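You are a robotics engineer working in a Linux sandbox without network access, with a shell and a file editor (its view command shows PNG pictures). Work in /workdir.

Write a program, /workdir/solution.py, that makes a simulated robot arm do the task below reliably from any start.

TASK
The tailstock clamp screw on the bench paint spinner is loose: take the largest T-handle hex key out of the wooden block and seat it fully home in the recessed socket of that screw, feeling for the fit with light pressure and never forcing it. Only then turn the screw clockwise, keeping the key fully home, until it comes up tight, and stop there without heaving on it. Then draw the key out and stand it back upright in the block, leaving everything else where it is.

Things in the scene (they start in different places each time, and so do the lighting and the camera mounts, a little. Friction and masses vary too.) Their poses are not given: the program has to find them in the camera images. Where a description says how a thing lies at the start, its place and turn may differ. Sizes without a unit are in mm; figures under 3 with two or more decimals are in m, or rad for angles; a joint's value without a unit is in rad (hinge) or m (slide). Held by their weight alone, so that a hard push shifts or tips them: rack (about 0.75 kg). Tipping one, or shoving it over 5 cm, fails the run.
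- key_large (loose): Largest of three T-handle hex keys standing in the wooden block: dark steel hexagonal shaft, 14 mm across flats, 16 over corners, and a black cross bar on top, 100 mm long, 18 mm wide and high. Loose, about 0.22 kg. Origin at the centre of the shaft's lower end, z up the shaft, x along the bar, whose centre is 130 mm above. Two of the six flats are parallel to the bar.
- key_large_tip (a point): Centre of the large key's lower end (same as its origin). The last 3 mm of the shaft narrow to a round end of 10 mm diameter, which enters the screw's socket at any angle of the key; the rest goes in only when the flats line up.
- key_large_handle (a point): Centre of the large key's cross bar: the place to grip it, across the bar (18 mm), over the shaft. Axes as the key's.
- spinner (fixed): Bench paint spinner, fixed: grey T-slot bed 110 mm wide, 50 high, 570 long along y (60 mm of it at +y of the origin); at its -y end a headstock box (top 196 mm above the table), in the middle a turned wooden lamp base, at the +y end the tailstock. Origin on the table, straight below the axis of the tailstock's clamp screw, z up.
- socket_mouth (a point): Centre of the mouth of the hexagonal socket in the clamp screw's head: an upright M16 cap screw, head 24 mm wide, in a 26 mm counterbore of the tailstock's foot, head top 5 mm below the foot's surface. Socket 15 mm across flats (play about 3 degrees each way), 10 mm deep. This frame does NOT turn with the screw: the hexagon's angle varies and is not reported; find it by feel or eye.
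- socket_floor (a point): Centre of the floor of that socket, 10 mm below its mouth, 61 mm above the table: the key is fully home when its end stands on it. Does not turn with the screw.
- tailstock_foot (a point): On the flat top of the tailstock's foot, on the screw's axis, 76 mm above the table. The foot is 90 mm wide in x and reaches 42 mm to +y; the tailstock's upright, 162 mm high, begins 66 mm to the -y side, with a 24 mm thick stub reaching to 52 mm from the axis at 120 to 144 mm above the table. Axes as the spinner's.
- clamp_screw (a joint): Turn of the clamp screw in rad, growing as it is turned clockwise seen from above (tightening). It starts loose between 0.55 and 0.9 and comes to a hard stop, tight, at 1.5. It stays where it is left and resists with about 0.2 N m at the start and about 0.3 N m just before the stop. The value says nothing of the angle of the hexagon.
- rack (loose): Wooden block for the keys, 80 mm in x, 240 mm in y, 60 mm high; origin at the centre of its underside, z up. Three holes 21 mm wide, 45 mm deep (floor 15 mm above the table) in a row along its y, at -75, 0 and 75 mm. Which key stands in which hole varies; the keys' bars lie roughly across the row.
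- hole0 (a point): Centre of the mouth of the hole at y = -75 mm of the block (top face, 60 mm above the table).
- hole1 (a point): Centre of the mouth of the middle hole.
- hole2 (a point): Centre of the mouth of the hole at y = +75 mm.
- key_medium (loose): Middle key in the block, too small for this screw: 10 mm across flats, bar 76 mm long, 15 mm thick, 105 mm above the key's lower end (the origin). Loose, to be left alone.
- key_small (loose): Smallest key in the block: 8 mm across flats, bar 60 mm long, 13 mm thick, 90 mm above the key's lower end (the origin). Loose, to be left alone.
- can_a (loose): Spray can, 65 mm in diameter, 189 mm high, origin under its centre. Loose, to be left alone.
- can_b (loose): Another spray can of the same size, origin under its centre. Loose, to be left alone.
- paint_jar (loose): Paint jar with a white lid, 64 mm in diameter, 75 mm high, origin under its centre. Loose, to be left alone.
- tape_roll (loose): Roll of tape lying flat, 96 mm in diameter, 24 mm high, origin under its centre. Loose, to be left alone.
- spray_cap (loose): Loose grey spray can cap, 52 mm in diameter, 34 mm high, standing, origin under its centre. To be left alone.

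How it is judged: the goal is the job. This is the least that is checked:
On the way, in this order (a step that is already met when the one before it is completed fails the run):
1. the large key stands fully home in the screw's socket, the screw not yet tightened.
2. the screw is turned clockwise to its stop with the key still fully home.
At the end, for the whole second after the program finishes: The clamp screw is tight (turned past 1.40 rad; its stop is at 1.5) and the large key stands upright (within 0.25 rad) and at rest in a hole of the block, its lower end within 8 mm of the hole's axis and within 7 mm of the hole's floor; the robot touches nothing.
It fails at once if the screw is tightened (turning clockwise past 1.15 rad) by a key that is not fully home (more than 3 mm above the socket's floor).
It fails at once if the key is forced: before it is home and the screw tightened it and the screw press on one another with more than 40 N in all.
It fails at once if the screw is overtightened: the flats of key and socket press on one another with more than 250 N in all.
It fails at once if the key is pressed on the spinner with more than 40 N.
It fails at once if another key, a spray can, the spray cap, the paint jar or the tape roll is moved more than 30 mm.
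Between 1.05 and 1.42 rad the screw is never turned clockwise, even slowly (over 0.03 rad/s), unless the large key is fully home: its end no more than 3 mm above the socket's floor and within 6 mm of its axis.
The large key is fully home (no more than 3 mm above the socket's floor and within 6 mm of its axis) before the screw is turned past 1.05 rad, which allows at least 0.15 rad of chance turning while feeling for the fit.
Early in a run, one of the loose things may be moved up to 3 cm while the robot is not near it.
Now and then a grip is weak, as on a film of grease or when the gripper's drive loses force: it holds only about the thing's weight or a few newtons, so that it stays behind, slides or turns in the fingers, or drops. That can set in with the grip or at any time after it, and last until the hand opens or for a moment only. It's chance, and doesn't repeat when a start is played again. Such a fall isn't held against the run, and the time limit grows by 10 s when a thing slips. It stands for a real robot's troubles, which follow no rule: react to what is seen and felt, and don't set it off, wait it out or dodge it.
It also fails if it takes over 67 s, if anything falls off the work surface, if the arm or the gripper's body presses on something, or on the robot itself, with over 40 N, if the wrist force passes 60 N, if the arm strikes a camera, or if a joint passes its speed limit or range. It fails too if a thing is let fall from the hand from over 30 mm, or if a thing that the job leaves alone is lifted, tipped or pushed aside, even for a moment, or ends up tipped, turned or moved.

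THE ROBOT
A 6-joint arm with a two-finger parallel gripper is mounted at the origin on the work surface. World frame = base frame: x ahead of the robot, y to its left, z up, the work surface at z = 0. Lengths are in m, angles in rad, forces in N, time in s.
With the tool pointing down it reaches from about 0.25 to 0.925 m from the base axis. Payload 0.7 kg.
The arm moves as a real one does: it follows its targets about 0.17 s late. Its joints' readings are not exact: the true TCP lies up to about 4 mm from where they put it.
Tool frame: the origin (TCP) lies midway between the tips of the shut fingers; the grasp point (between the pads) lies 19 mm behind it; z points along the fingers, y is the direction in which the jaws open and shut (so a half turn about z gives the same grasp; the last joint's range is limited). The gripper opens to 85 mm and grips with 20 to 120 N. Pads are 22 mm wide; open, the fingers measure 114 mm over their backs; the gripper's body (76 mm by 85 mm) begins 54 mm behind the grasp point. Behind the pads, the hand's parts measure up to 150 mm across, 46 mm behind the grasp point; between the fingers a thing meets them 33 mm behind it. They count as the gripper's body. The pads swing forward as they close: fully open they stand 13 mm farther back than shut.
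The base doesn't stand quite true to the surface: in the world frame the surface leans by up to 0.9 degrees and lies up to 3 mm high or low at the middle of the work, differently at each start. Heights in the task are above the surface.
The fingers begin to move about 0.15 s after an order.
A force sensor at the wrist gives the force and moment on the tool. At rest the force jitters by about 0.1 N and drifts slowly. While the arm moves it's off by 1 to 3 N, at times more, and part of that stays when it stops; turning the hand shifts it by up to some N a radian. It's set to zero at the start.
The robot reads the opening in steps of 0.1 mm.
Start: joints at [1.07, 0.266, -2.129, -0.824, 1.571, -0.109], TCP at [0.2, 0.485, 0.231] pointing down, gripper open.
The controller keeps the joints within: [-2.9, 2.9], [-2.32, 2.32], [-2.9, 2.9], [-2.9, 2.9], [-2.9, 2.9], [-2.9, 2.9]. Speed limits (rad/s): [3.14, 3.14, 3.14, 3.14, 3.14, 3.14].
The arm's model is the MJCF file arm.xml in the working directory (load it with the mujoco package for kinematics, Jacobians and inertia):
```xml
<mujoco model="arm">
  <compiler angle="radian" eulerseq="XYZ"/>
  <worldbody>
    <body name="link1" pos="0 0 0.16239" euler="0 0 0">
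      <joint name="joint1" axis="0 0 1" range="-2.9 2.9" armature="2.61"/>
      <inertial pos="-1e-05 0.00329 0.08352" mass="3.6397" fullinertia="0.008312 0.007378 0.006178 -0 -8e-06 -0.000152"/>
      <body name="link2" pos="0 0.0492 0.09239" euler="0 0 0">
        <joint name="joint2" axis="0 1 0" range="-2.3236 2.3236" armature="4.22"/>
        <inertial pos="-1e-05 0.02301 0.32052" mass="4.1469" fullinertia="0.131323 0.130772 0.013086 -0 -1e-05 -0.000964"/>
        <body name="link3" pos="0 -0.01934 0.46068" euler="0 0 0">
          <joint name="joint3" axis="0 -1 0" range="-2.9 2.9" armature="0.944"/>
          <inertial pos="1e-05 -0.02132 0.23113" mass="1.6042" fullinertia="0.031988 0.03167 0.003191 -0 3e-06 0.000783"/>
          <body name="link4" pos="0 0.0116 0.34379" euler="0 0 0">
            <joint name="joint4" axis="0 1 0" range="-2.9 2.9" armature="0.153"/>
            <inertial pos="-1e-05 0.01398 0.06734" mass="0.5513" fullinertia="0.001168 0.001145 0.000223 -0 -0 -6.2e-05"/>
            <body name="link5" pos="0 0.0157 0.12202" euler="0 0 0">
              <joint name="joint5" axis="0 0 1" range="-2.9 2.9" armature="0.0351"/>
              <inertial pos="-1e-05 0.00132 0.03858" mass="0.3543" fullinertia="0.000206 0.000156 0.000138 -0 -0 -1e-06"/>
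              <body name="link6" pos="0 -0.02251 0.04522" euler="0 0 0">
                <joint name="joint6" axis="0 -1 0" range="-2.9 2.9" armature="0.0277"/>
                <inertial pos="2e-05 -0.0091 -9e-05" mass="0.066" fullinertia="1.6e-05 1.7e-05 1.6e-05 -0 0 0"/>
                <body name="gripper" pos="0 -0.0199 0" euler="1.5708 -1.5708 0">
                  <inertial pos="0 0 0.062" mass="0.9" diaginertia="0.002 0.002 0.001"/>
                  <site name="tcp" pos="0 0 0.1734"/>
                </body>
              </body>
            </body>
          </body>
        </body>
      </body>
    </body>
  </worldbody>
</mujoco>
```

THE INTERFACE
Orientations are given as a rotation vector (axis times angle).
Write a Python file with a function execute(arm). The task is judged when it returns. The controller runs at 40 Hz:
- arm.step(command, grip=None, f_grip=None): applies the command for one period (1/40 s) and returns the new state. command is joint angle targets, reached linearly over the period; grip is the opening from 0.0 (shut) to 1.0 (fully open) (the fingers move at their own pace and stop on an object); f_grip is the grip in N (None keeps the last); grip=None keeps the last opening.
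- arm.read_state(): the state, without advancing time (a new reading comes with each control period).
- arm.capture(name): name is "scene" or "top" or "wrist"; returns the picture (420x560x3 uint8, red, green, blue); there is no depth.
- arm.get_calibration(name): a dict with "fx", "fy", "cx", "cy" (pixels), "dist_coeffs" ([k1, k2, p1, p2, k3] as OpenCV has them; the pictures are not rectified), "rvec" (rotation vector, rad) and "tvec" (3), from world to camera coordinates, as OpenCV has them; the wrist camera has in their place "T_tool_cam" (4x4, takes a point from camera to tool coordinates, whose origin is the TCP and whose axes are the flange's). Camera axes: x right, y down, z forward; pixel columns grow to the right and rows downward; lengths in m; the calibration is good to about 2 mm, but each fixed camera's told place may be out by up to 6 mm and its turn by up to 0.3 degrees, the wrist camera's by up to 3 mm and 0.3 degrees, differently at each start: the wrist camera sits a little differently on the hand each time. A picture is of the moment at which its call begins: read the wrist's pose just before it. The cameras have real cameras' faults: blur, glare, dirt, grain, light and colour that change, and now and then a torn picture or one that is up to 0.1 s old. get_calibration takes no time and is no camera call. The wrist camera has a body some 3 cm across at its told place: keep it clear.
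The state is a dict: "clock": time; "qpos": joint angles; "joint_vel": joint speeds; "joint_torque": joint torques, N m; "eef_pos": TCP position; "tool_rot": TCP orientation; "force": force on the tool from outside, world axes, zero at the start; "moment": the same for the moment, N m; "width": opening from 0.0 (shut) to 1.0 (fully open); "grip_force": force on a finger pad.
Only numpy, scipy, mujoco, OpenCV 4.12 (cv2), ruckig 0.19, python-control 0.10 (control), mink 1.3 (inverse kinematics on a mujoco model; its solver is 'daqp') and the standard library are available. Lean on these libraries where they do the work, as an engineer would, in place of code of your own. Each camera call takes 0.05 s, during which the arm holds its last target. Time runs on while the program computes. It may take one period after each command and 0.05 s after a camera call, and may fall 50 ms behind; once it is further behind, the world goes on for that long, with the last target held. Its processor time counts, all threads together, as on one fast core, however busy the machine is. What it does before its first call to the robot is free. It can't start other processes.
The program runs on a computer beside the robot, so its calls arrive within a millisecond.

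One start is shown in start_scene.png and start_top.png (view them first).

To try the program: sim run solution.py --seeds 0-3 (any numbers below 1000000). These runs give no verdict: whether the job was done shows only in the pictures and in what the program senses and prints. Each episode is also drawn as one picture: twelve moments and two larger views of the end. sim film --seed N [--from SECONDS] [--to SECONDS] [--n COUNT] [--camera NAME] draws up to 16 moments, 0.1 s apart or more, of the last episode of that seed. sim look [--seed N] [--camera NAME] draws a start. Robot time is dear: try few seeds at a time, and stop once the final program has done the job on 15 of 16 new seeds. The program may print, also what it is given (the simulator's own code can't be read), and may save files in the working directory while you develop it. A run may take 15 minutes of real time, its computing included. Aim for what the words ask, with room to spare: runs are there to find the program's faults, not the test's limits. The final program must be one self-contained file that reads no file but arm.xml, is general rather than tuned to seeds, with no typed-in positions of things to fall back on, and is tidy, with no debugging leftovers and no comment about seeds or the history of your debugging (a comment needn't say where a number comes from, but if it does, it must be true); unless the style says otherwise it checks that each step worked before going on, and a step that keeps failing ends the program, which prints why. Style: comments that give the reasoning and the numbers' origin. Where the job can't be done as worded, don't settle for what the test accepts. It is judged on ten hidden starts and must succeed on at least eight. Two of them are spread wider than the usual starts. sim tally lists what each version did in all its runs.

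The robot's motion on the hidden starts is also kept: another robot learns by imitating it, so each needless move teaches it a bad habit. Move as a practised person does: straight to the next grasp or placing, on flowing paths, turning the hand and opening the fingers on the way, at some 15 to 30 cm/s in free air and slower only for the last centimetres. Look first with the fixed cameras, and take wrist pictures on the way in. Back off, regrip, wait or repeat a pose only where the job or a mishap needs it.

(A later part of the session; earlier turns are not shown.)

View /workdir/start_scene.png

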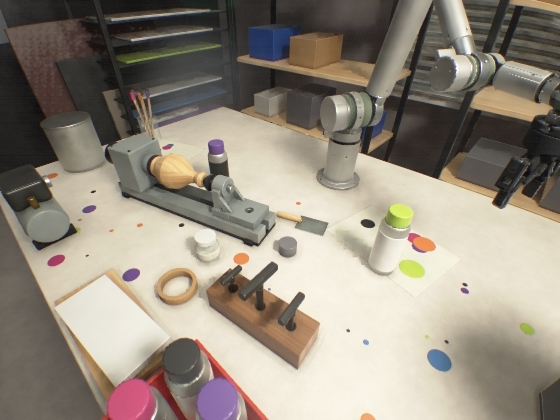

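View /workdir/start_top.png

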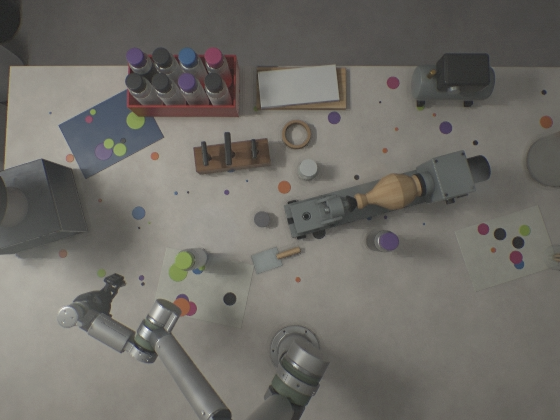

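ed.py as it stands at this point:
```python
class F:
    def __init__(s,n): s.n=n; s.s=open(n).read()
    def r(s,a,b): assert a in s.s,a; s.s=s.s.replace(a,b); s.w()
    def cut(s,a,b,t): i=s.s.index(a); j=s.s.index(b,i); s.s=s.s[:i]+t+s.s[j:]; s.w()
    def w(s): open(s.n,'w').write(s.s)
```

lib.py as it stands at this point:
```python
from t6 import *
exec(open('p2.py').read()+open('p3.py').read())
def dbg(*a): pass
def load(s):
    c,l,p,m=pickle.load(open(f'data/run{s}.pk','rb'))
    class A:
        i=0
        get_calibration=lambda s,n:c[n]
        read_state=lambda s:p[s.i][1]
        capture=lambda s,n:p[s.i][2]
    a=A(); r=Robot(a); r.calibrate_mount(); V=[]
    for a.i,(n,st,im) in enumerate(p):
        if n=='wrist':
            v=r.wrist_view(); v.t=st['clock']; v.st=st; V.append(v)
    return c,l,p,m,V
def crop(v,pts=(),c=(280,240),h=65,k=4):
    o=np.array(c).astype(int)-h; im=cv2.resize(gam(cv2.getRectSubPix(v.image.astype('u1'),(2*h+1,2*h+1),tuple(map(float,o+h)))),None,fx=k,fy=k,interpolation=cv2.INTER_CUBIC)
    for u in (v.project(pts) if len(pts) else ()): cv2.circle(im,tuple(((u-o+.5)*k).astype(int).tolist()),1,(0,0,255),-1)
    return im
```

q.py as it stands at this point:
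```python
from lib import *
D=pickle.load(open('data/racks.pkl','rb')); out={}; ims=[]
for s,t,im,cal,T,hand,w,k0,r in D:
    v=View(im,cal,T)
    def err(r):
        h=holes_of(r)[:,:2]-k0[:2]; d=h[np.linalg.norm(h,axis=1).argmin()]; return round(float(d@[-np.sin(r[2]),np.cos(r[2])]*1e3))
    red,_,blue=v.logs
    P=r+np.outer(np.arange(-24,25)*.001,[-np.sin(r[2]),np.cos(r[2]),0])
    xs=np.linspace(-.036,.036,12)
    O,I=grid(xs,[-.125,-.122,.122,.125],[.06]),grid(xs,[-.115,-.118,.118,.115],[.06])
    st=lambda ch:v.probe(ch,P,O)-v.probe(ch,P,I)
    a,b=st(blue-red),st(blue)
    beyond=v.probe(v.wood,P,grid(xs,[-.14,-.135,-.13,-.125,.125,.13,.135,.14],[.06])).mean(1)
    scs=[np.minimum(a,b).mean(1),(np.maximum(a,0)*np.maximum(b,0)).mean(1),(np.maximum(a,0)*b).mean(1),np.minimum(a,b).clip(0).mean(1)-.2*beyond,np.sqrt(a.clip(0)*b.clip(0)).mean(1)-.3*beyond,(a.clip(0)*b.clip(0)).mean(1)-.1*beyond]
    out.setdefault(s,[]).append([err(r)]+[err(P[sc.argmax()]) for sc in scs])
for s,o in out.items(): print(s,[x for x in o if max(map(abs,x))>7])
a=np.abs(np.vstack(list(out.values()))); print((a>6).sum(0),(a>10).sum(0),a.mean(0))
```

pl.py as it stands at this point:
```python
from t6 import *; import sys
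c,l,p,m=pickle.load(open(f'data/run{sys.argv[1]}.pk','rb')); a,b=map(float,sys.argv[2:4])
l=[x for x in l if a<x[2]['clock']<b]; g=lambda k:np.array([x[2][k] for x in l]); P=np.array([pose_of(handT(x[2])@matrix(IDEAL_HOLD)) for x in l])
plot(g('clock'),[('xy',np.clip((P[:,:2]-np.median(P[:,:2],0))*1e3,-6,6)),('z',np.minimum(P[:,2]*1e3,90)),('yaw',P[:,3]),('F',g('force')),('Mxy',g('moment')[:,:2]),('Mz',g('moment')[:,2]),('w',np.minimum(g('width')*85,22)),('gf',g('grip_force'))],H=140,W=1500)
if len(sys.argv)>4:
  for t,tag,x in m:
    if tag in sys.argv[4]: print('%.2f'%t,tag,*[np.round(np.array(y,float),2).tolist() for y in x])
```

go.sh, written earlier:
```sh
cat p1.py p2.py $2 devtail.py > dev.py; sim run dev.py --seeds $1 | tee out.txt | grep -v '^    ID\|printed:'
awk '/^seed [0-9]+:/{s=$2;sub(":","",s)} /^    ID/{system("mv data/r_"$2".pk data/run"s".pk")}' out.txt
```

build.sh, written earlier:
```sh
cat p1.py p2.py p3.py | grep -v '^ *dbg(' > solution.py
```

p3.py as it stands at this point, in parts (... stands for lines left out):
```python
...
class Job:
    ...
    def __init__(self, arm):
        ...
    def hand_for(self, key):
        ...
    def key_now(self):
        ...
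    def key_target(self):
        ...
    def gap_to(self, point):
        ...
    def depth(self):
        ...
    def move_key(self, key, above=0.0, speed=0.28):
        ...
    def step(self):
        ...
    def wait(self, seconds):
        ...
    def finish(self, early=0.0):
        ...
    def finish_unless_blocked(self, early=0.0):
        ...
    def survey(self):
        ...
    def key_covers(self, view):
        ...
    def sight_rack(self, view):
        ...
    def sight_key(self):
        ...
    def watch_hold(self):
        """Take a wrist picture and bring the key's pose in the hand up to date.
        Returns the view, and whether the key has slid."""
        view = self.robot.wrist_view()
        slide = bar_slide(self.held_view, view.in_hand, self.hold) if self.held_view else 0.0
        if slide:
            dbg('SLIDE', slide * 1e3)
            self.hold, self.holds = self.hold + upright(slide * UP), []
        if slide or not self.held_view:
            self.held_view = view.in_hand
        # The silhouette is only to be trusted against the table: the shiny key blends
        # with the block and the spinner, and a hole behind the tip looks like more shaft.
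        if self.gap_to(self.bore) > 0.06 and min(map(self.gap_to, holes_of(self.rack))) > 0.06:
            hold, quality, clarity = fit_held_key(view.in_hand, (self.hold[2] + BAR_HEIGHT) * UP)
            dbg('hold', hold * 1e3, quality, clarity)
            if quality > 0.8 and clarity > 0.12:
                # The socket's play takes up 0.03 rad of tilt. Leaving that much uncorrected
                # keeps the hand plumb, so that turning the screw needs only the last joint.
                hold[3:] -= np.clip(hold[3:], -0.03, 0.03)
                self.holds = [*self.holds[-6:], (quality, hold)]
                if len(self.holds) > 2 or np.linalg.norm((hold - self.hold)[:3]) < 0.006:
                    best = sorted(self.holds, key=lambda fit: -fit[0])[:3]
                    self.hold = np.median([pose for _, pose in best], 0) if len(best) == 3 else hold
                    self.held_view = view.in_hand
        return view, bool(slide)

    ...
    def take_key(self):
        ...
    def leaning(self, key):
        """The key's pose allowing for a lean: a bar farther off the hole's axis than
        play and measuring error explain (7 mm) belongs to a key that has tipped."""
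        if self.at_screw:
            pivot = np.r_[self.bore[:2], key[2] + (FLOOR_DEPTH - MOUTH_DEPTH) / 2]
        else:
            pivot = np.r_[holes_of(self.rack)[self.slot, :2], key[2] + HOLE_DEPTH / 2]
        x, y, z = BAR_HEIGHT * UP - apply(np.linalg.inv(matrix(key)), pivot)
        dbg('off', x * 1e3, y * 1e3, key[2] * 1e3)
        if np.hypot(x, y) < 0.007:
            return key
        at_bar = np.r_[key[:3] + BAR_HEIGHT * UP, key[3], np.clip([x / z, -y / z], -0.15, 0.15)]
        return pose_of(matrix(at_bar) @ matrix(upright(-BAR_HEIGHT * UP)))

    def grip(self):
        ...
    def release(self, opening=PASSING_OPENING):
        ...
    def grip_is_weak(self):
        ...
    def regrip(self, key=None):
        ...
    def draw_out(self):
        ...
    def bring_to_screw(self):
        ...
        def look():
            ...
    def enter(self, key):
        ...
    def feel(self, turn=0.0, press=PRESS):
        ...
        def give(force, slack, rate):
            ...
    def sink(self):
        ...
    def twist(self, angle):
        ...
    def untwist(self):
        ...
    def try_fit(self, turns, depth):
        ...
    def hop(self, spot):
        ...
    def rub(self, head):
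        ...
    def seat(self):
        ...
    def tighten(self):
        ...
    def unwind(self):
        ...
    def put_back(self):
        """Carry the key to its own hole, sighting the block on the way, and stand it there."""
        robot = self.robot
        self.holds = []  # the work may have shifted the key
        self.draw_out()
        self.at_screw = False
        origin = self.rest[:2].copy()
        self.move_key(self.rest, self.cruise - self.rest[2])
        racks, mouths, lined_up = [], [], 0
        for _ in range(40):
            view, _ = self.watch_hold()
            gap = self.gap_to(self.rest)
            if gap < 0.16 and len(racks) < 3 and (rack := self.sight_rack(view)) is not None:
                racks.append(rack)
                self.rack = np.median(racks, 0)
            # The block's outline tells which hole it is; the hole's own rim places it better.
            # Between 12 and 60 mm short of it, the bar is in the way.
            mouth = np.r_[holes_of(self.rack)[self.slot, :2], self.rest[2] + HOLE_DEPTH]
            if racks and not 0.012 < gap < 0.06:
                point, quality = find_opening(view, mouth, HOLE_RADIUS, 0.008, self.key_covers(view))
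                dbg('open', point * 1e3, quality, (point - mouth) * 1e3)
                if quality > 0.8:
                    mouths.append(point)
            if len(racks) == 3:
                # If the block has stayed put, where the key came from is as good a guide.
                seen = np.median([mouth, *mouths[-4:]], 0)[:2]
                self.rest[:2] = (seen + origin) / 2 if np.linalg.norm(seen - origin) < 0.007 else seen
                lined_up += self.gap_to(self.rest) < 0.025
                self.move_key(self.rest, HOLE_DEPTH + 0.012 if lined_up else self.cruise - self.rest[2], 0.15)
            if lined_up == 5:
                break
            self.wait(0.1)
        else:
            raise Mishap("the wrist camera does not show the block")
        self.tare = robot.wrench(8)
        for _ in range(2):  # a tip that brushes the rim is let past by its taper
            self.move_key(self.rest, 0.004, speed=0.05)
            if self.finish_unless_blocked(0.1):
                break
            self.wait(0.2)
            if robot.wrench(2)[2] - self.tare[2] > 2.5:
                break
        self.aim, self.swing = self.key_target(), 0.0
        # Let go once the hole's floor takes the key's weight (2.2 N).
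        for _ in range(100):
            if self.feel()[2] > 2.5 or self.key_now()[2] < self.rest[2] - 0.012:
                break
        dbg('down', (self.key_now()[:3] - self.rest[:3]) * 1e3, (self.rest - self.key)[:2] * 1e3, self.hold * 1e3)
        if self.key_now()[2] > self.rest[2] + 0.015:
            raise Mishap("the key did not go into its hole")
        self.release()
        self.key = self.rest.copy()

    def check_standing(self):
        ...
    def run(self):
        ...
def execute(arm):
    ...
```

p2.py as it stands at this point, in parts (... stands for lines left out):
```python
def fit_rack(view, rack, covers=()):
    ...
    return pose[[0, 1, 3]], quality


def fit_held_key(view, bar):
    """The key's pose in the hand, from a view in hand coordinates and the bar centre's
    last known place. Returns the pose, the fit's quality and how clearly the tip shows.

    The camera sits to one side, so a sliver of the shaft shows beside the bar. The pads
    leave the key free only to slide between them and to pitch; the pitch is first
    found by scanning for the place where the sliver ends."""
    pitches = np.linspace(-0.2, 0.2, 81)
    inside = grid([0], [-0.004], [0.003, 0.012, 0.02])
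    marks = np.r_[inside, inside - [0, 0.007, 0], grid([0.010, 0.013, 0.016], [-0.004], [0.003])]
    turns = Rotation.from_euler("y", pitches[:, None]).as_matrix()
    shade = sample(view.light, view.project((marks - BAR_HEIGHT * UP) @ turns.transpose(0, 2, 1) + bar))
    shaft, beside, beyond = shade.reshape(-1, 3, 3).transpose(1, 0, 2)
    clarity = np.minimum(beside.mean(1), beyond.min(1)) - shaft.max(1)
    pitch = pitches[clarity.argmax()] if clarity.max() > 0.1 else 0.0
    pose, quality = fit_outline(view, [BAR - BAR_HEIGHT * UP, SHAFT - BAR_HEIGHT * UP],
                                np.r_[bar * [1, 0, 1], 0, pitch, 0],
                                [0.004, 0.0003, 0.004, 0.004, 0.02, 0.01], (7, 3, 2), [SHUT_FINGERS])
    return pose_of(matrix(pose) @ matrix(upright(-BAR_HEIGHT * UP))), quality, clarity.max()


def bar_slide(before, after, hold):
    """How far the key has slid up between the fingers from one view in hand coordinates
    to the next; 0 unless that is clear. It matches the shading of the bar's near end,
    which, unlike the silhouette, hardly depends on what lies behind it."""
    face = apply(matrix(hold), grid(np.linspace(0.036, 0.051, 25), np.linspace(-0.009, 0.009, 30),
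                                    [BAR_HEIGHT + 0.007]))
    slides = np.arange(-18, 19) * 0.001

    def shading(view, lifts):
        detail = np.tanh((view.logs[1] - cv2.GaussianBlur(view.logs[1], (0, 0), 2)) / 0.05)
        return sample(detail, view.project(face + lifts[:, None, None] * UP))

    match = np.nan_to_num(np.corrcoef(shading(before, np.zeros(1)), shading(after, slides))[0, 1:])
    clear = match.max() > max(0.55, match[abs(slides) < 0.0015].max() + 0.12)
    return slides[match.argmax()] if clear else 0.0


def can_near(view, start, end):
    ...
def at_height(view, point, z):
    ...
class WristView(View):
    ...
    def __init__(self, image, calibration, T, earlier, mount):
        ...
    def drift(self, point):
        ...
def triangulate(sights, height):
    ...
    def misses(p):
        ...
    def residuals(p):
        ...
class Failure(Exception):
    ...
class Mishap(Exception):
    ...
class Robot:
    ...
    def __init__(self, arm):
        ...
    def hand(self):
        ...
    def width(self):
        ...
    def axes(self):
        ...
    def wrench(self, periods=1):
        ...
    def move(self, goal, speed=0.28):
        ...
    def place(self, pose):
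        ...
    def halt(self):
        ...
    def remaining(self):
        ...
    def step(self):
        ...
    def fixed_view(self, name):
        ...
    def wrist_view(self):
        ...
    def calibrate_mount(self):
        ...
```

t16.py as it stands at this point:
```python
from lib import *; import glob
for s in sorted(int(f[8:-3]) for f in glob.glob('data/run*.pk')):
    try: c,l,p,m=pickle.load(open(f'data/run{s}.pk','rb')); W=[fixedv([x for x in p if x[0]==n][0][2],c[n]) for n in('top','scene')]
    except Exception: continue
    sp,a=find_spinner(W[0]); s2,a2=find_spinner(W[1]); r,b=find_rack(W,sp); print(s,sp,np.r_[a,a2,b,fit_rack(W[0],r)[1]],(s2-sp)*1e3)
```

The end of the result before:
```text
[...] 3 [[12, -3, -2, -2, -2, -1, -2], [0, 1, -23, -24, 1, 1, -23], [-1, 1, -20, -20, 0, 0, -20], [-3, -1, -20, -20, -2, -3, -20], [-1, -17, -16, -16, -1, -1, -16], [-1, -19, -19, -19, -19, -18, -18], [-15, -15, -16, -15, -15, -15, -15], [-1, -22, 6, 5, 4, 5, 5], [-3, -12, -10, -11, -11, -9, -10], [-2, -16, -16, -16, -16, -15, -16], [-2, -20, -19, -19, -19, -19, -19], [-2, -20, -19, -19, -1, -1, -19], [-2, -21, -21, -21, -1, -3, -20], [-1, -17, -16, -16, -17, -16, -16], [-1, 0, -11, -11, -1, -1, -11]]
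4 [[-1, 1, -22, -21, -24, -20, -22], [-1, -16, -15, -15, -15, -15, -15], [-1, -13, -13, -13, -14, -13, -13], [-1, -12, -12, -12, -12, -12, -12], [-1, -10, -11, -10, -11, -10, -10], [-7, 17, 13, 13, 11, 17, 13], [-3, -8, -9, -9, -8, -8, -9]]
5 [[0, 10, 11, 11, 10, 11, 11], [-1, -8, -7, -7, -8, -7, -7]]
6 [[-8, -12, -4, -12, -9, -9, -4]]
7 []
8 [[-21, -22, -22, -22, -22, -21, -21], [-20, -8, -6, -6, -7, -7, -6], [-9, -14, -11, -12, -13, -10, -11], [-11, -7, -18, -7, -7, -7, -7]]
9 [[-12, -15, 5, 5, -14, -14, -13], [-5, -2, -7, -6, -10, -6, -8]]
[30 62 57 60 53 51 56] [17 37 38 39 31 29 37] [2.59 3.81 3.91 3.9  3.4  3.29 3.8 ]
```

```bash
cd /workdir && cat > e_x.py <<'EOF'
from ed import F
c=F('p3.py')
c.r('''a bar farther off the hole's axis than
        play''','''a bar farther off its upright place than
        play''')
c.r("pivot = np.r_[holes_of(self.rack)[self.slot, :2], key[2] + HOLE_DEPTH / 2]","pivot = np.r_[self.rest[:2], key[2] + HOLE_DEPTH / 2]")
c.cut("            # The block's outline tells which hole it is;","                lined_up +=","""            # The block's outline tells which hole it is, but can be 15 mm out when a key's bar
            # hides one of its ends. The hole's own rim places it better.
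            mouth = holes_of(self.rack)[self.slot, :2]
            mouth = origin if np.linalg.norm(mouth - origin) < 0.016 else mouth
            if racks and not 0.012 < gap < 0.06:  # in between, the held bar is in the way
                guess = np.r_[np.median([mouth, *mouths[-4:]], 0), self.rest[2] + HOLE_DEPTH]
                point, quality = find_opening(view, guess, HOLE_RADIUS, 0.018, self.key_covers(view))
                dbg('open', point * 1e3, quality, (point - guess) * 1e3)
                if quality > 0.8:
                    mouths.append(point[:2])
            if len(racks) == 3:
                # If the block has stayed put, where the key came from is as good a guide.
                seen = np.median([mouth, *mouths[-4:]], 0)
                self.rest[:2] = (seen + origin) / 2 if np.linalg.norm(seen - origin) < 0.007 else seen
""")
b=F('p2.py')
b.cut("    The camera sits to one side, so a sliver","def bar_slide",'''    The camera sits to one side, so a sliver of the shaft shows beside the bar. The key can
    slide between the pads and pitch; the pitch is first found by scanning for the place
    where the sliver ends. Seldom, friction also keeps a key rolled that was gripped askew."""
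    pitches = np.linspace(-0.2, 0.2, 81)
    inside = grid([0], [-0.004], [0.003, 0.012, 0.02])
    marks = np.r_[inside, inside - [0, 0.007, 0], grid([0.010, 0.013, 0.016], [-0.004], [0.003])]
    tilt = 0.0, 0.0
    for roll in (0.0, -0.04, -0.08):  # the way that widens the sliver
        turns = Rotation.from_euler("YX", [(pitch, roll) for pitch in pitches]).as_matrix()
        shade = sample(view.light, view.project((marks - BAR_HEIGHT * UP) @ turns.transpose(0, 2, 1) + bar))
        shaft, beside, beyond = shade.reshape(-1, 3, 3).transpose(1, 0, 2)
        clarity = np.minimum(beside.mean(1), beyond.min(1)) - shaft.max(1)
        if clarity.max() > 0.12:
            tilt = pitches[clarity.argmax()], roll
            break
    pose, quality = fit_outline(view, [BAR - BAR_HEIGHT * UP, SHAFT - BAR_HEIGHT * UP],
                                np.r_[bar * [1, 0, 1], 0, tilt],
                                [0.004, 0.0003, 0.004, 0.004, 0.02, 0.01], (7, 3, 2), [SHUT_FINGERS])
    # Rolled the other way, the shaft hides behind the bar and the fit stops at the bar's edge.
    # The roll is then over 0.05 rad; 0.075 is a guess that the search by feel can make good.
    hidden = clarity.max() <= 0.12 and pose[5] > 0.035
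    if hidden:
        pose[4:] = 0.0, 0.075
    usable = quality > 0.65 if hidden else quality > 0.8 and clarity.max() > 0.12
    return pose_of(matrix(pose) @ matrix(upright(-BAR_HEIGHT * UP))), quality if usable else 0.0


''')
b.r("Returns the pose, the fit's quality and how clearly the tip shows.","Returns the pose and the fit's quality, 0 if it is not to be trusted.")
c.r("hold, quality, clarity = fit_held_key","hold, quality = fit_held_key")
c.r("dbg('hold', hold * 1e3, quality, clarity)\n            if quality > 0.8 and clarity > 0.12:","dbg('hold', hold * 1e3, quality)\n            if quality:")
EOF
python e_x.py; cat > q.py <<'EOF'
from lib import *
import glob,re,time
for f in sorted(glob.glob('data/run*.pk')):
    s=int(re.findall(r'\d+',f)[0])
    try: c,l,p,m,V=load(s)
    except Exception: continue
    off=[(t,x) for t,g,x in m if g=='off']
    if not off: continue
    at=lambda t:[v for v in V if abs(v.t-t+.05)<.04][:1]
    o=[]
    for t,g,x in m:
        if g=='hold' and len(x)==3:
            for v in at(t):
                h,q=fit_held_key(v.in_hand,(x[0][2]/1e3+.13)*UP); was=x[1]>.8 and x[2]>.12
                o.append(('%d,%d'%tuple((h[:2]*1e3).round())+('' if was else '*')) if q else '-')
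    print(s,' '.join(o))
    k0=np.median([x[0] for t,g,x in m if g=='sight' and t<=off[0][0] and x[1]>.55][-3:],0)/1e3
    dn=[(t,x) for t,g,x in m if g=='down']; tt=[t for t,g,x in m if g=='tight']
    if not dn or not tt or len(dn[0][1])<3: continue
    hold=dn[0][1][2]/1e3; o=[]
    for t,g,x in m:
        if g=='open' and tt[0]<t<dn[0][0]:
            for v in at(t):
                pt,q=find_opening(v,np.r_[k0[:2],x[0][2]/1e3],HOLE_RADIUS,.018,[apply(v.hand@matrix(hold),z) for z in (BAR,SHAFT)])
                o.append('%d,%d'%tuple(((pt-k0[:3])[:2]*1e3).round()) if q>.8 else '-')
    print('      hole',' '.join(o))
EOF
python q.py
```

```text
0 
      hole 
107 1,0 0,0 -1,-1 -1,-1 -1,0 0,0 -1,0 -1,0 -1,0 -1,0 -1,0 -1,0 -1,0 0,0 0,0 16,-1
      hole - - - -1,-1 -1,-1 -1,-1 -1,-1
11 - -2,-1 -2,-1 -2,-1 -2,-1 -2,-1 -4,0 3,-1
119 0,1 0,1 0,1 0,0 0,0
      hole 
12 - 1,0 0,0 5,1 1,0 0,0 1,0 1,0 1,0 1,0 1,0 2,1 2,1 0,0 2,1
      hole 0,0 0,0 1,0 1,0 0,-1 1,-1 2,-1
123 -1,0 -1,1 0,1 0,1 0,1 -1,1 -1,1 -1,1 -1,1 0,1 3,2 0,1 -1,1 0,0
      hole -2,3 -2,2 -1,2 -1,1 -1,0 -1,0 0,0 3,0
127 1,0 1,1 1,1 1,0 1,0 - 1,1 1,0 1,0 1,0 1,0 1,0
      hole -1,2 -1,2 -2,5 -1,0 -1,0 1,0
13 0,0 -1,0 -1,0 -1,0 -1,0 -1,0 -1,0 -1,0 5,0
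      hole -2,0 -2,1 - -2,0 -2,0 -2,0 -1,0
14 2,0 1,0 0,0 0,0 0,0 0,0 0,0 0,0 0,0 - 1,0 1,1
      hole -3,1 -1,-1 -1,0 -1,0 -1,0 -1,0
15 -1,1 0,1 0,1 0,1
      hole -2,3 -1,3 -2,2 -2,1 -2,1 -2,1 -1,1
16 0,0 -1,0 -1,0 -1,0 0,1 -1,0 -1,0 -1,0 -1,0 - 0,0 0,0
      hole -3,0 -2,-1 -2,0 -1,-1 -1,-1 -1,-1 0,-1
17 1,0 0,1 1,0 1,1 1,1 1,1 0,1 1,1 1,1 1,1 1,1 1,0 1,0 1,0
      hole -2,3 -1,11 -2,1 -2,2 -2,1 -2,0
18 2,0 2,0 2,0 1,0 2,0 2,0 2,0 2,-1
      hole 0,2 0,2 2,1 1,1 2,1 3,0
19 2,1 2,1 2,1 2,0 - 1,0 - 2,1 1,1 - 2,0 2,1 1,1 2,0 2,0
      hole 0,1 1,2 0,0 0,0 0,0 0,0
20 2,-1 3,1 1,-1 0,-1 1,0 1,0 3,0 2,-1
      hole 0,2 1,3 0,0 0,-1 0,0 0,-1 0,-1
202 -2,1 -3,1 -3,1 - -2,1 -3,1 - -3,1 -3,1 -3,1 -2,1 - - -3,1 -3,1 -3,1
      hole -5,-1 -4,-1 -4,0 -4,-1 -3,0 -3,0 -3,-1
21 -4,0 -5,-1*
      hole -7,-2 -6,1 -3,5 -7,-1 -6,-1 -5,-1 -5,-1 -4,-1 -4,0 -4,-1 -3,-1
211 -1,1 0,1 0,2 0,1 - -1,1 -1,2 0,2 0,2 - 0,1 -
      hole -6,14 -2,3 -2,1 - -2,0 -2,0 -
215 -4,0 -4,-1 -4,0 -4,0 -4,0 -5,0 -5,0 -4,0 -4,-1 -4,0
      hole -7,-1 -6,9 -6,0 -5,1 -5,0 -4,0 -3,1
22 -1,0 0,1 0,0 -1,0 -1,0 0,0 -1,-2 -1,-2 0,-1 0,-1 -1,-2 - -1,-2
      hole -4,0 -3,0 -3,0 -2,0 -2,0 -2,-1
223 0,10* 0,10* - - - 0,10* 3,10* 2,10* 2,10* 2,10*
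3 
      hole 
4 
      hole -4,2 -4,2 -3,1 -3,0 -3,0 -3,0 -2,0
5 
      hole 0,0 0,0 1,-1 1,0 1,0 1,-1 2,0
6 
      hole -3,0 -3,0 -2,-1 -2,-1 -2,-1 -2,-1
7 
      hole -3,2 -3,2 -2,2 -1,1 -1,1 -1,1
8 
      hole -4,-1 -4,-1 - -3,-1 -3,-1 -2,-1 -3,-1
9 
      hole -5,-2 -4,-2 -3,0 -3,0 -3,-1 -3,0
```

```bash
cd /workdir && sh go.sh 223; for r in -0.12 0.12; do cat > inj_roll.py <<EOF

def _lean(s,key): return pose_of(matrix(np.r_[key[:3]+BAR_HEIGHT*UP,key[3],0,$r])@matrix(upright(-BAR_HEIGHT*UP)))
Job.leaning=_lean
_st0=Robot.step
def _step0(s):
    if s.state['clock']>42: raise Failure('dev stop')
    _st0(s)
Robot.step=_step0
EOF
sh go.sh 223 inj_roll.py; done; sh go.sh 221
```

```text
seed 223: ran (23.66 s, 0.06 s of it while the program computed)
  peaks (forces smoothed over 0.04 s; joint_speed as a share of its limit): {'wrist_N': 12.31, 'joint_speed': 0.28}
    0.15 survey 2.01 0.7 [0.63, 0.3, 0.28] [0.65, 0.23, 0.48] [0.43, -0.24, 0.08] 0.15
    2.98 off 0.0 0.0 12.53
    8.03 tri [425.07, -246.66, 71.79] 73.53 8.0 10.0 hex 0.11 hold [0.95, 0.14, -111.37, 0.0, 0.0, 0.0] 7.0
    11.40 sunk [0.81, -0.57, -14.04] 17.23
    11.90 twist -0.3 -0.08 1.0 14.08
    14.97 tight 0.9 0.29 [0.99, -1.53, -15.02]
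    20.88 down [0.27, 0.18, 0.64] [-0.53, 0.22] [1.33, 0.23, -110.94, 0.0, 0.0, 0.0]
    Done: the screw is tight and the key stands in the block.
    peak Mz 0.50
seed 223 drawn, picture: /workdir/pics/film_84_223.png
1 run
seed 223: ran (23.65 s, 0.05 s of it while the program computed)
  peaks (forces smoothed over 0.04 s; joint_speed as a share of its limit): {'wrist_N': 25.57, 'joint_speed': 0.29}
    0.15 survey 2.01 0.7 [0.63, 0.3, 0.28] [0.65, 0.23, 0.48] [0.43, -0.24, 0.08] 0.15
    8.12 tri [425.08, -246.64, 71.52] 73.53 10.0 10.0 hex 0.11 hold [2.43, 9.89, -109.29, 0.0, 0.0, 45.0] 7.0
    11.57 sunk [0.87, -0.54, -11.92] 18.45
    12.15 twist -0.3 -0.1 1.0 11.93
    15.25 tight 0.91 0.3 [-1.02, -1.64, -15.06]
    20.88 down [0.48, 0.46, 2.8] [0.35, -0.33] [2.61, 9.87, -108.6, 0.0, 0.0, 45.0]
    Done: the screw is tight and the key stands in the block.
    peak Mz 0.52
seed 223 drawn, picture: /workdir/pics/film_85_223.png
1 run
seed 223: ran (43.45 s, 0.07 s of it while the program computed)
  peaks (forces smoothed over 0.04 s; joint_speed as a share of its limit): {'wrist_N': 16.66, 'joint_speed': 0.29}
    0.15 survey 2.01 0.7 [0.63, 0.3, 0.28] [0.65, 0.23, 0.48] [0.43, -0.24, 0.08] 0.15
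    8.12 tri [425.2, -246.68, 71.96] 73.53 9.0 9.0 hex 0.09 hold [0.0, 0.0, -111.0, 0.0, 0.0, 0.0] 1.0
    12.65 rub 0.0 0.08 [-0.23, -2.28, -0.11]
    16.93 rub 0.0 -0.27 [-1.33, -0.98, -0.45]
    18.70 rub 1.0 -0.27 [-3.42, 2.69, -1.23]
    19.60 sunk [-3.09, 2.52, -4.43] 18.56
    20.38 twist 0.15 0.15 0.0 4.46
    20.55 sunk [-3.13, 2.5, -4.45] 27.76
    21.90 twist -0.3 -0.31 0.0 4.51
    22.07 sunk [-1.95, 4.02, -4.51] 9.65
    26.82 twist 1.15 1.15 0.0 4.46
    27.00 sunk [-5.13, -0.36, -4.44] 76.24
    33.42 rub 0.0 -0.57 [0.99, -3.06, 0.29]
    Mishap: the key does not go home in the socket
    37.83 down [3.2, 1.02, 44.87] [-1.13, 1.87] [0.0, 0.0, -111.0, 0.0, 0.0, 0.0]
    Mishap: the key did not go into its hole
    40.33 down [3.94, 1.38, 44.76] [-1.78, 2.61] [0.0, 0.0, -111.0, 0.0, 0.0, 0.0]
    Mishap: the key did not go into its hole
    Stopped: dev stop
    peak Mz 0.03
seed 223 drawn, picture: /workdir/pics/film_86_223.png
1 run
seed 221: ran (23.82 s, 0.14 s of it while the program computed)
  peaks (forces smoothed over 0.04 s; joint_speed as a share of its limit): {'wrist_N': 14.61, 'joint_speed': 0.25}
    0.23 survey 1.97 0.71 [0.52, 0.33, -0.13] [0.53, 0.33, -0.4] [0.59, -0.16, 0.08] 0.15
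    2.51 off -0.0 0.0 11.1
    7.56 tri [593.32, -156.94, 72.04] 72.1 9.0 10.0 hex 0.19 hold [-1.71, -0.2, -114.86, 0.0, 0.0, 0.0] 7.0
    10.68 sunk [0.74, -0.26, -15.21] -9.13
    11.38 twist -0.3 -0.13 1.0 15.24
    14.88 tight 0.99 0.3 [1.27, -1.05, -15.09]
    21.03 down [0.2, 0.22, -2.65] [-0.95, -0.47] [-1.7, -0.37, -114.24, 0.0, 0.0, 0.0]
    Done: the screw is tight and the key stands in the block.
    peak Mz 0.51
seed 221 drawn, picture: /workdir/pics/film_87_221.png
1 run
```

```bash
cd /workdir && cat > q.py <<'EOF'
from lib import *
c,l,p,m,V=load(223); ims=[]
for t,g,x in m:
    if g=='hold':
        print(round(t,2),x[0].round(1),x[1])
        v=min(V,key=lambda y:abs(y.t-t+.05)).in_hand; T=matrix(x[0]/1e3); pts,_=outline(v,T,[BAR,SHAFT],[SHUT_FINGERS]); ims.append(crop(v,apply(T,pts),(270,220),48,4))
cv2.imwrite('m.png',np.vstack([np.hstack(ims[1:5]),np.hstack(ims[5:9])]))
EOF
python q.py
```

View /workdir/m.png

```text
6.22 [ -15.9   -4.  -107.8    2.   130.2  -29.5] 0.0
6.38 [ -16.6   -3.8 -107.6    2.1  137.4  -28. ] 0.0
6.53 [ -16.6   -2.8 -107.     1.5  139.1  -20.7] 0.0
6.67 [ -14.7   -4.3 -107.9    2.7  122.9  -32. ] 0.0
6.83 [ -16.7   -3.9 -106.3    4.1  123.7  -30.5] 0.0
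6.97 [ -18.    -3.4 -107.2    1.4  128.4  -25. ] 0.0
7.12 [ -15.6   -4.  -108.     2.1  128.4  -29.8] 0.0
7.28 [ -16.6   -3.8 -107.6    2.1  137.4  -28.4] 0.810126582278481
7.42 [ -17.1   -3.5 -106.9    1.6  141.   -26.2] 0.0
34.83 [ -17.3   -3.4 -107.1    1.9  142.6  -25.5] 0.0
34.98 [ -18.4   -2.9 -107.     1.7  152.3  -21.6] 0.0
35.12 [ -16.3   -3.8 -107.4    1.9  135.3  -27.9] 0.0
35.27 [ -16.4   -3.7 -107.4    1.9  135.6  -27.4] 0.0
35.42 [ -16.9   -3.6 -107.5    1.5  121.9  -26.6] 0.0
35.58 [ -16.2   -4.1 -106.1    4.4  121.6  -32.3] 0.0
35.73 [ -15.6   -4.  -107.2    2.6  131.1  -29.7] 0.0
35.88 [ -14.2   -1.9 -107.8    0.8  118.9  -13.7] 0.0
36.02 [ -16.    -3.6 -107.4    2.   132.9  -26.5] 0.0
36.17 [ -15.9   -3.8 -108.     1.4  110.9  -27.7] 0.0
```

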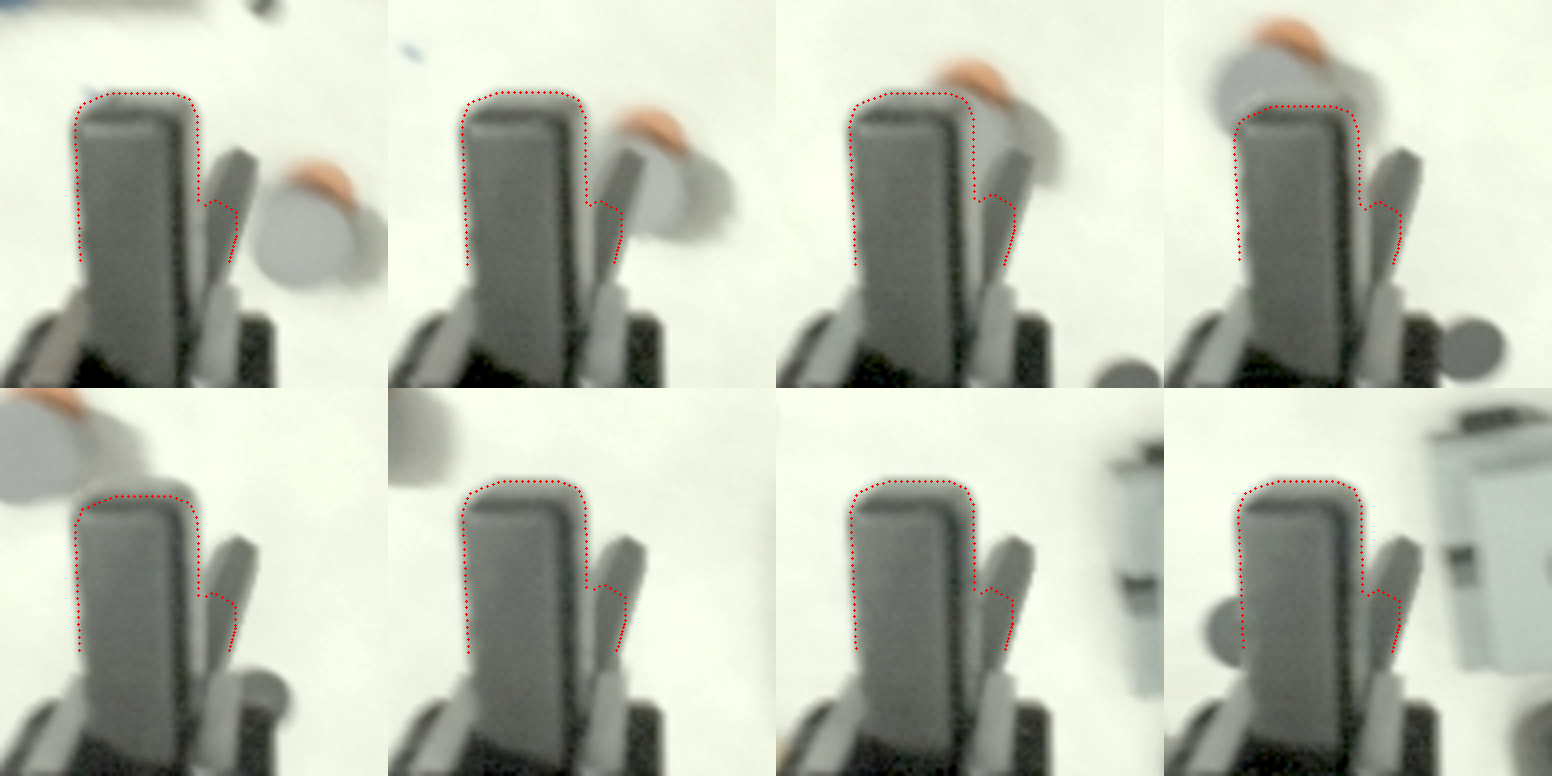

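```bash
cd /workdir && cat > e_w.py <<'EOF'
from ed import F
b=F('p2.py')
b.cut("    tilt = 0.0, 0.0\n","def bar_slide",'''    fits = []
    for roll in (0.0, -0.04, -0.08):  # the way that widens the sliver
        turns = Rotation.from_euler("YX", [(pitch, roll) for pitch in pitches]).as_matrix()
        shade = sample(view.light, view.project((marks - BAR_HEIGHT * UP) @ turns.transpose(0, 2, 1) + bar))
        shaft, beside, beyond = shade.reshape(-1, 3, 3).transpose(1, 0, 2)
        clarity = np.minimum(beside.mean(1), beyond.min(1)) - shaft.max(1)
        clear = clarity.max() > 0.12
        if roll and not clear:
            continue
        pose, quality = fit_outline(view, [BAR - BAR_HEIGHT * UP, SHAFT - BAR_HEIGHT * UP],
                                    np.r_[bar * [1, 0, 1], 0, pitches[clarity.argmax()] * clear, roll],
                                    [0.004, 0.0003, 0.004, 0.004, 0.02, 0.01], (7, 3, 2), [SHUT_FINGERS])
        if clear and quality > 0.8:
            fits.append((pose, quality))
            if quality > 0.87:
                break
        elif not clear and quality > 0.65 and pose[5] > 0.035:
            # Rolled the other way, the shaft hides behind the bar and the fit stops at the
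            # bar's edge. 0.075 rad is a guess, which the search by feel can make good.
            fits.append((np.r_[pose[:4], 0.0, 0.075], quality))
    pose, quality = max(fits, key=lambda fit: fit[1], default=(pose, 0.0))
    return pose_of(matrix(pose) @ matrix(upright(-BAR_HEIGHT * UP))), quality


''')
EOF
python e_w.py; cat > q.py <<'EOF'
from lib import *
import glob,re,time
T=[]
for s in (107,11,119,12,123,127,13,14,15,16,17,18,19,20,202,21,211,215,22,221,223):
    c,l,p,m,V=load(s); o=[]
    for t,g,x in m:
        if g=='hold':
            for v in [v for v in V if abs(v.t-t+.05)<.04][:1]:
                t0=time.process_time(); h,q=fit_held_key(v.in_hand,(x[0][2]/1e3+.13)*UP); T.append(time.process_time()-t0)
                o.append('%d,%d'%tuple((h[:2]*1e3).round()) if q else '-')
    print(s,' '.join(o))
print(np.median(T),max(T))
EOF
python q.py
```

```text
107 1,0 0,0 -1,-1 -1,-1 -1,0 0,0 -1,0 -1,0 -1,0 -1,0 -1,0 -1,0 -1,0 0,0 0,0 16,-1
11 - -2,-1 -1,-2 -2,-1 -2,-1 -2,-1 -4,0 3,-1
119 0,1 0,1 0,1 0,0 0,0
12 24,-4 1,0 0,0 5,1 1,0 0,0 1,0 1,0 1,0 1,0 1,0 2,1 2,1 0,0 2,1
123 -1,0 -1,1 0,1 0,1 0,1 -1,1 -1,1 -1,1 -1,1 0,1 3,2 0,1 -1,1 0,0
127 1,0 1,1 1,1 1,0 1,0 - 1,1 1,0 1,0 1,0 1,0 1,0
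13 0,0 -1,0 -1,0 -1,0 -1,0 -1,0 -1,0 -1,0 9,-3
14 2,0 1,0 0,0 0,0 0,0 0,0 0,0 0,0 0,0 - 1,0 1,1
15 -1,1 0,1 0,1 0,1
16 0,0 -1,0 -1,0 -1,0 0,1 -1,0 -1,0 -1,0 -1,0 - 0,0 0,0
17 1,0 0,1 1,0 1,1 1,1 1,1 0,1 1,1 1,1 1,1 1,1 1,0 1,0 1,0
18 2,0 2,0 2,0 1,0 2,0 2,0 2,0 2,-1
19 2,1 2,1 2,1 2,0 - 1,0 - 2,1 1,1 - 2,0 2,1 1,1 2,0 2,0
20 2,-1 3,1 1,-1 0,-1 1,0 1,0 3,0 2,-1
202 -2,1 -3,1 -3,1 - -2,1 -3,1 -15,-4 -3,1 -3,1 -3,1 -2,1 - - -3,1 -3,1 -3,1
21 -4,0 -5,-1
211 -1,1 0,1 0,2 0,1 - -1,1 -1,2 0,2 0,2 - 0,1 -
215 -4,0 -4,-1 -4,0 -4,0 -4,0 -5,0 -5,0 -4,0 -4,-1 -4,0
22 -1,0 0,1 0,0 -1,0 -1,0 0,0 -1,-2 -1,-2 0,-1 0,-1 -1,-2 0,-3 0,-3
221 0,0 -2,0 -2,0 -2,0 -2,0 -2,0 -2,0 -2,0 -2,0 -2,0 -1,0 -2,0 -2,0 -2,0 -1,1 -1,0
223 1,-11 1,-11 2,-11 - - 1,-11 1,-11 1,-11 1,-11 1,-11 1,-11 1,-11 1,-11 1,-11 2,-12 2,-12 -2,-7 -1,-10 1,-11
0.012344487000000237 0.030493154999999383
```

```bash
cd /workdir && sh go.sh 223 inj_roll.py; sh build.sh; awk 'length>110' solution.py; md5sum solution.py
```

```text
seed 223: ran (24.04 s, 0.12 s of it while the program computed)
  peaks (forces smoothed over 0.04 s; joint_speed as a share of its limit): {'wrist_N': 18.01, 'joint_speed': 0.28}
    0.20 survey 2.01 0.7 [0.63, 0.3, 0.28] [0.65, 0.23, 0.48] [0.43, -0.24, 0.08] 0.15
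    8.18 tri [425.18, -246.65, 71.66] 73.54 8.0 10.0 hex 0.12 hold [0.83, -11.02, -110.82, 0.0, 0.0, -53.44] 7.0
    11.55 sunk [0.9, -0.7, -13.73] 17.94
    12.10 twist -0.3 -0.09 1.0 13.74
    15.22 tight 0.91 0.3 [0.87, -1.77, -15.03]
    21.25 down [0.61, 0.11, -0.08] [-1.26, 1.73] [-0.79, -9.66, -111.29, 0.0, 0.0, -42.79]
    Done: the screw is tight and the key stands in the block.
    peak Mz 0.51
seed 223 drawn, picture: /workdir/pics/film_88_223.png
1 run
46a0454b9a97639ad59ab818d6a23267  solution.py
```

```bash
cd /workdir && sim run solution.py --seeds 224-227 | grep -v printed:
```

```text
seed 224: ran (24.2 s, 0.07 s of it while the program computed)
  peaks (forces smoothed over 0.04 s; joint_speed as a share of its limit): {'wrist_N': 11.01, 'joint_speed': 0.43}
    Done: the screw is tight and the key stands in the block.
seed 225: ran (55.84 s, 0.07 s of it while the program computed)
  peaks (forces smoothed over 0.04 s; joint_speed as a share of its limit): {'wrist_N': 7.62, 'joint_speed': 0.27}
    Mishap: the wrist camera does not show the screw clearly
    Mishap: the wrist camera does not show the screw clearly
    Mishap: the wrist camera does not show the screw clearly
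    Mishap: the wrist camera does not show the screw clearly
    Stopped: too many mishaps
seed 226: ran (24.06 s, 0.06 s of it while the program computed)
  peaks (forces smoothed over 0.04 s; joint_speed as a share of its limit): {'wrist_N': 9.95, 'joint_speed': 0.26}
    Done: the screw is tight and the key stands in the block.
seed 227: ran (23.04 s, 0.07 s of it while the program computed)
  peaks (forces smoothed over 0.04 s; joint_speed as a share of its limit): {'wrist_N': 18.22, 'joint_speed': 0.29}
    Done: the screw is tight and the key stands in the block.
seed 224 drawn, picture: /workdir/pics/film_92_224.png
seed 225 drawn, picture: /workdir/pics/film_92_225.png
seed 226 drawn, picture: /workdir/pics/film_92_226.png
seed 227 drawn, picture: /workdir/pics/film_92_227.png
4 run
```

View /workdir/pics/film_92_225.png

```bash
cd /workdir && sed -i 's/>26/>10.5/' inj_stop.py; sh go.sh 225 inj_stop.py; python pl.py 225 3 26 hold,open
```

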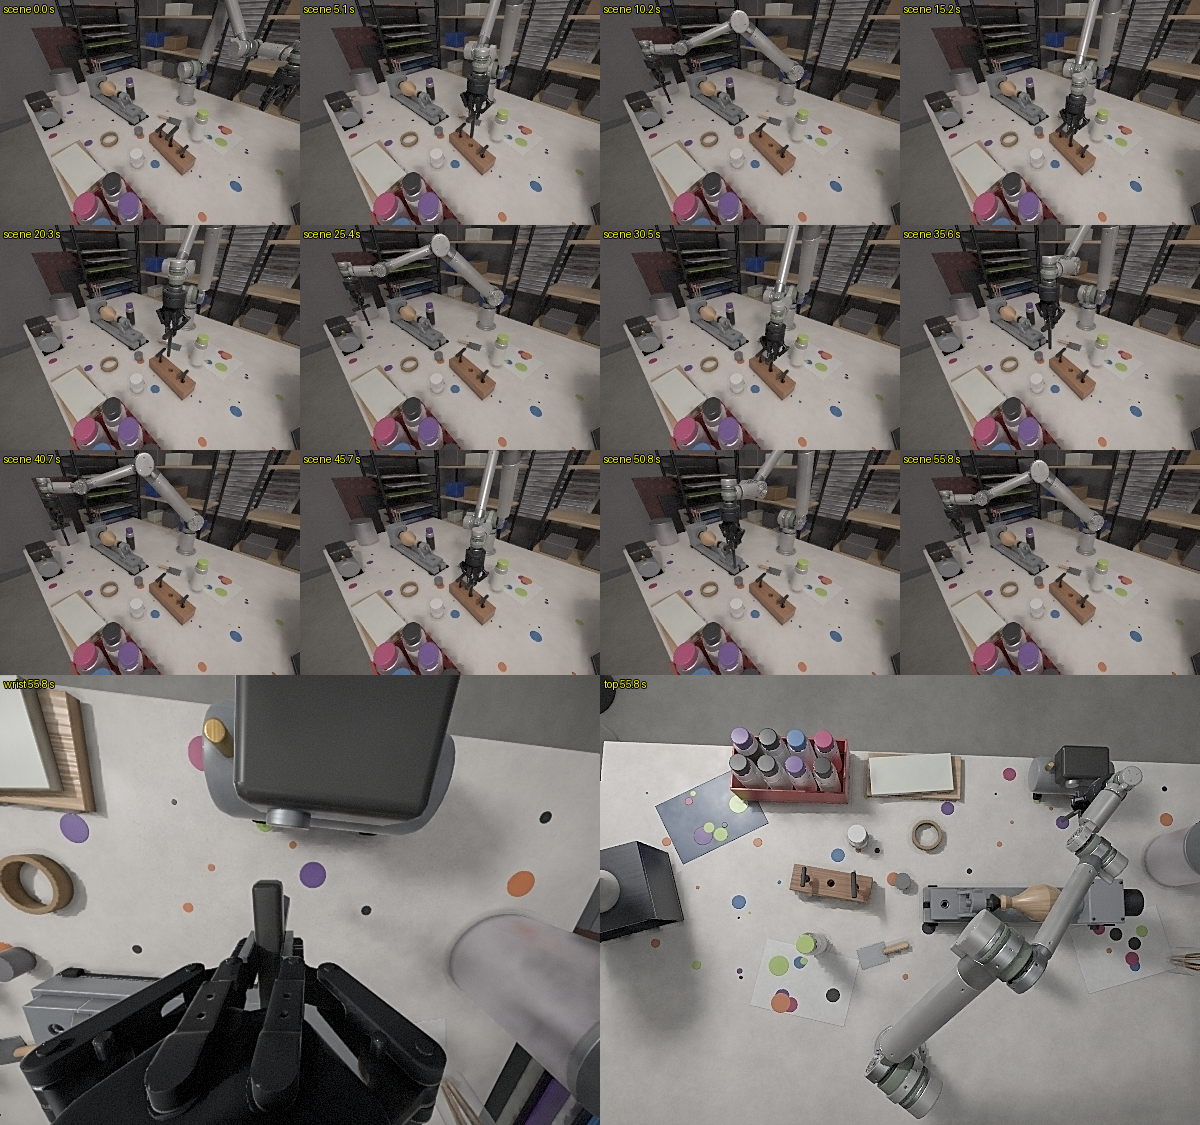

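```text
seed 225: ran (11.82 s)
  peaks (forces smoothed over 0.04 s; joint_speed as a share of its limit): {'wrist_N': 4.93, 'joint_speed': 0.26}
    0.15 survey 1.4 0.75 [0.51, 0.23, -0.15] [0.51, 0.23, 0.08] [0.72, -0.48, 0.08] 0.15
    2.58 off 0.0 0.0 11.0
    Mishap: the wrist camera does not show the screw clearly
    Stopped: dev stop
    peak Mz 0.02
seed 225 drawn, picture: /workdir/pics/film_93_225.png
1 run
5.88 hold [-2.32, 0.42, -115.12, 0.08, 17.75, 3.89] 0.87
6.03 hold [-3.53, -0.29, -114.96, 1.0, 25.45, -2.41] 0.97
6.17 hold [3.32, -0.25, -116.24, 0.48, -28.43, -1.45] 0.89
6.33 hold [-3.01, -0.1, -114.13, -0.09, 21.37, -0.62] 0.97
6.47 hold [-2.97, -0.1, -114.69, 0.18, 20.69, -0.59] 0.92
6.62 hold [-2.93, -0.06, -113.96, 0.1, 20.94, -0.19] 1.0
6.78 hold [-2.94, -0.04, -113.8, -0.04, 21.46, -0.08] 0.97
6.92 hold [-2.68, -0.01, -113.7, -0.31, 19.74, 0.27] 0.88
7.08 hold [-2.75, -0.11, -113.85, -0.16, 19.96, -0.46] 1.0
7.08 open [738.64, -458.93, 72.0] 0.63 [-94.48, 221.48, 80.22]
7.22 hold [-2.85, -0.08, -114.1, 0.04, 20.3, -0.24] 0.93
7.22 open [737.8, -467.31, 72.0] 0.74 [-81.69, 189.56, 80.43]
7.38 hold [-2.8, -0.05, -113.74, -0.36, 21.01, 0.19] 1.0
7.38 open [737.94, -474.55, 72.0] 1.0 [-69.75, 156.51, 80.63]
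7.53 hold [-2.64, -0.12, -113.72, -0.03, 19.97, -0.57] 1.0
7.53 open [740.18, -481.99, 72.0] 1.0 [-60.05, 123.74, 80.82]
7.67 hold [-2.77, -0.09, -113.87, -0.2, 20.49, -0.33] 0.97
7.67 open [741.43, -488.1, 72.0] 1.0 [-50.0, 92.22, 79.35]
7.83 open [747.63, -493.04, 72.0] 0.46 [-47.66, 68.7, 70.82]
7.97 open [747.52, -498.89, 72.0] 0.39 [-43.11, 58.89, 55.95]
8.12 open [746.55, -500.54, 72.0] 0.39 [-40.14, 55.05, 38.57]
8.28 open [750.31, -495.35, 72.0] 0.4 [-41.62, 46.68, 27.66]
8.43 open [749.3, -500.29, 72.0] 0.38 [-40.61, 48.56, 20.79]
8.57 open [750.03, -500.74, 72.0] 0.38 [-38.82, 43.57, 20.04]
8.72 open [751.1, -497.64, 72.0] 0.39 [-38.7, 36.19, 18.63]
8.88 open [751.37, -498.96, 72.0] 0.39 [-38.24, 33.87, 16.87]
9.03 open [751.36, -499.04, 72.0] 0.37 [-37.9, 32.23, 16.03]
9.18 open [751.69, -500.4, 72.0] 0.37 [-38.07, 33.31, 16.12]
9.32 open [751.38, -498.71, 72.0] 0.39 [-37.75, 31.61, 16.15]
9.47 open [751.63, -500.54, 72.0] 0.37 [-38.03, 33.45, 16.09]
9.62 open [751.53, -500.51, 72.0] 0.37 [-37.93, 33.45, 16.03]
```

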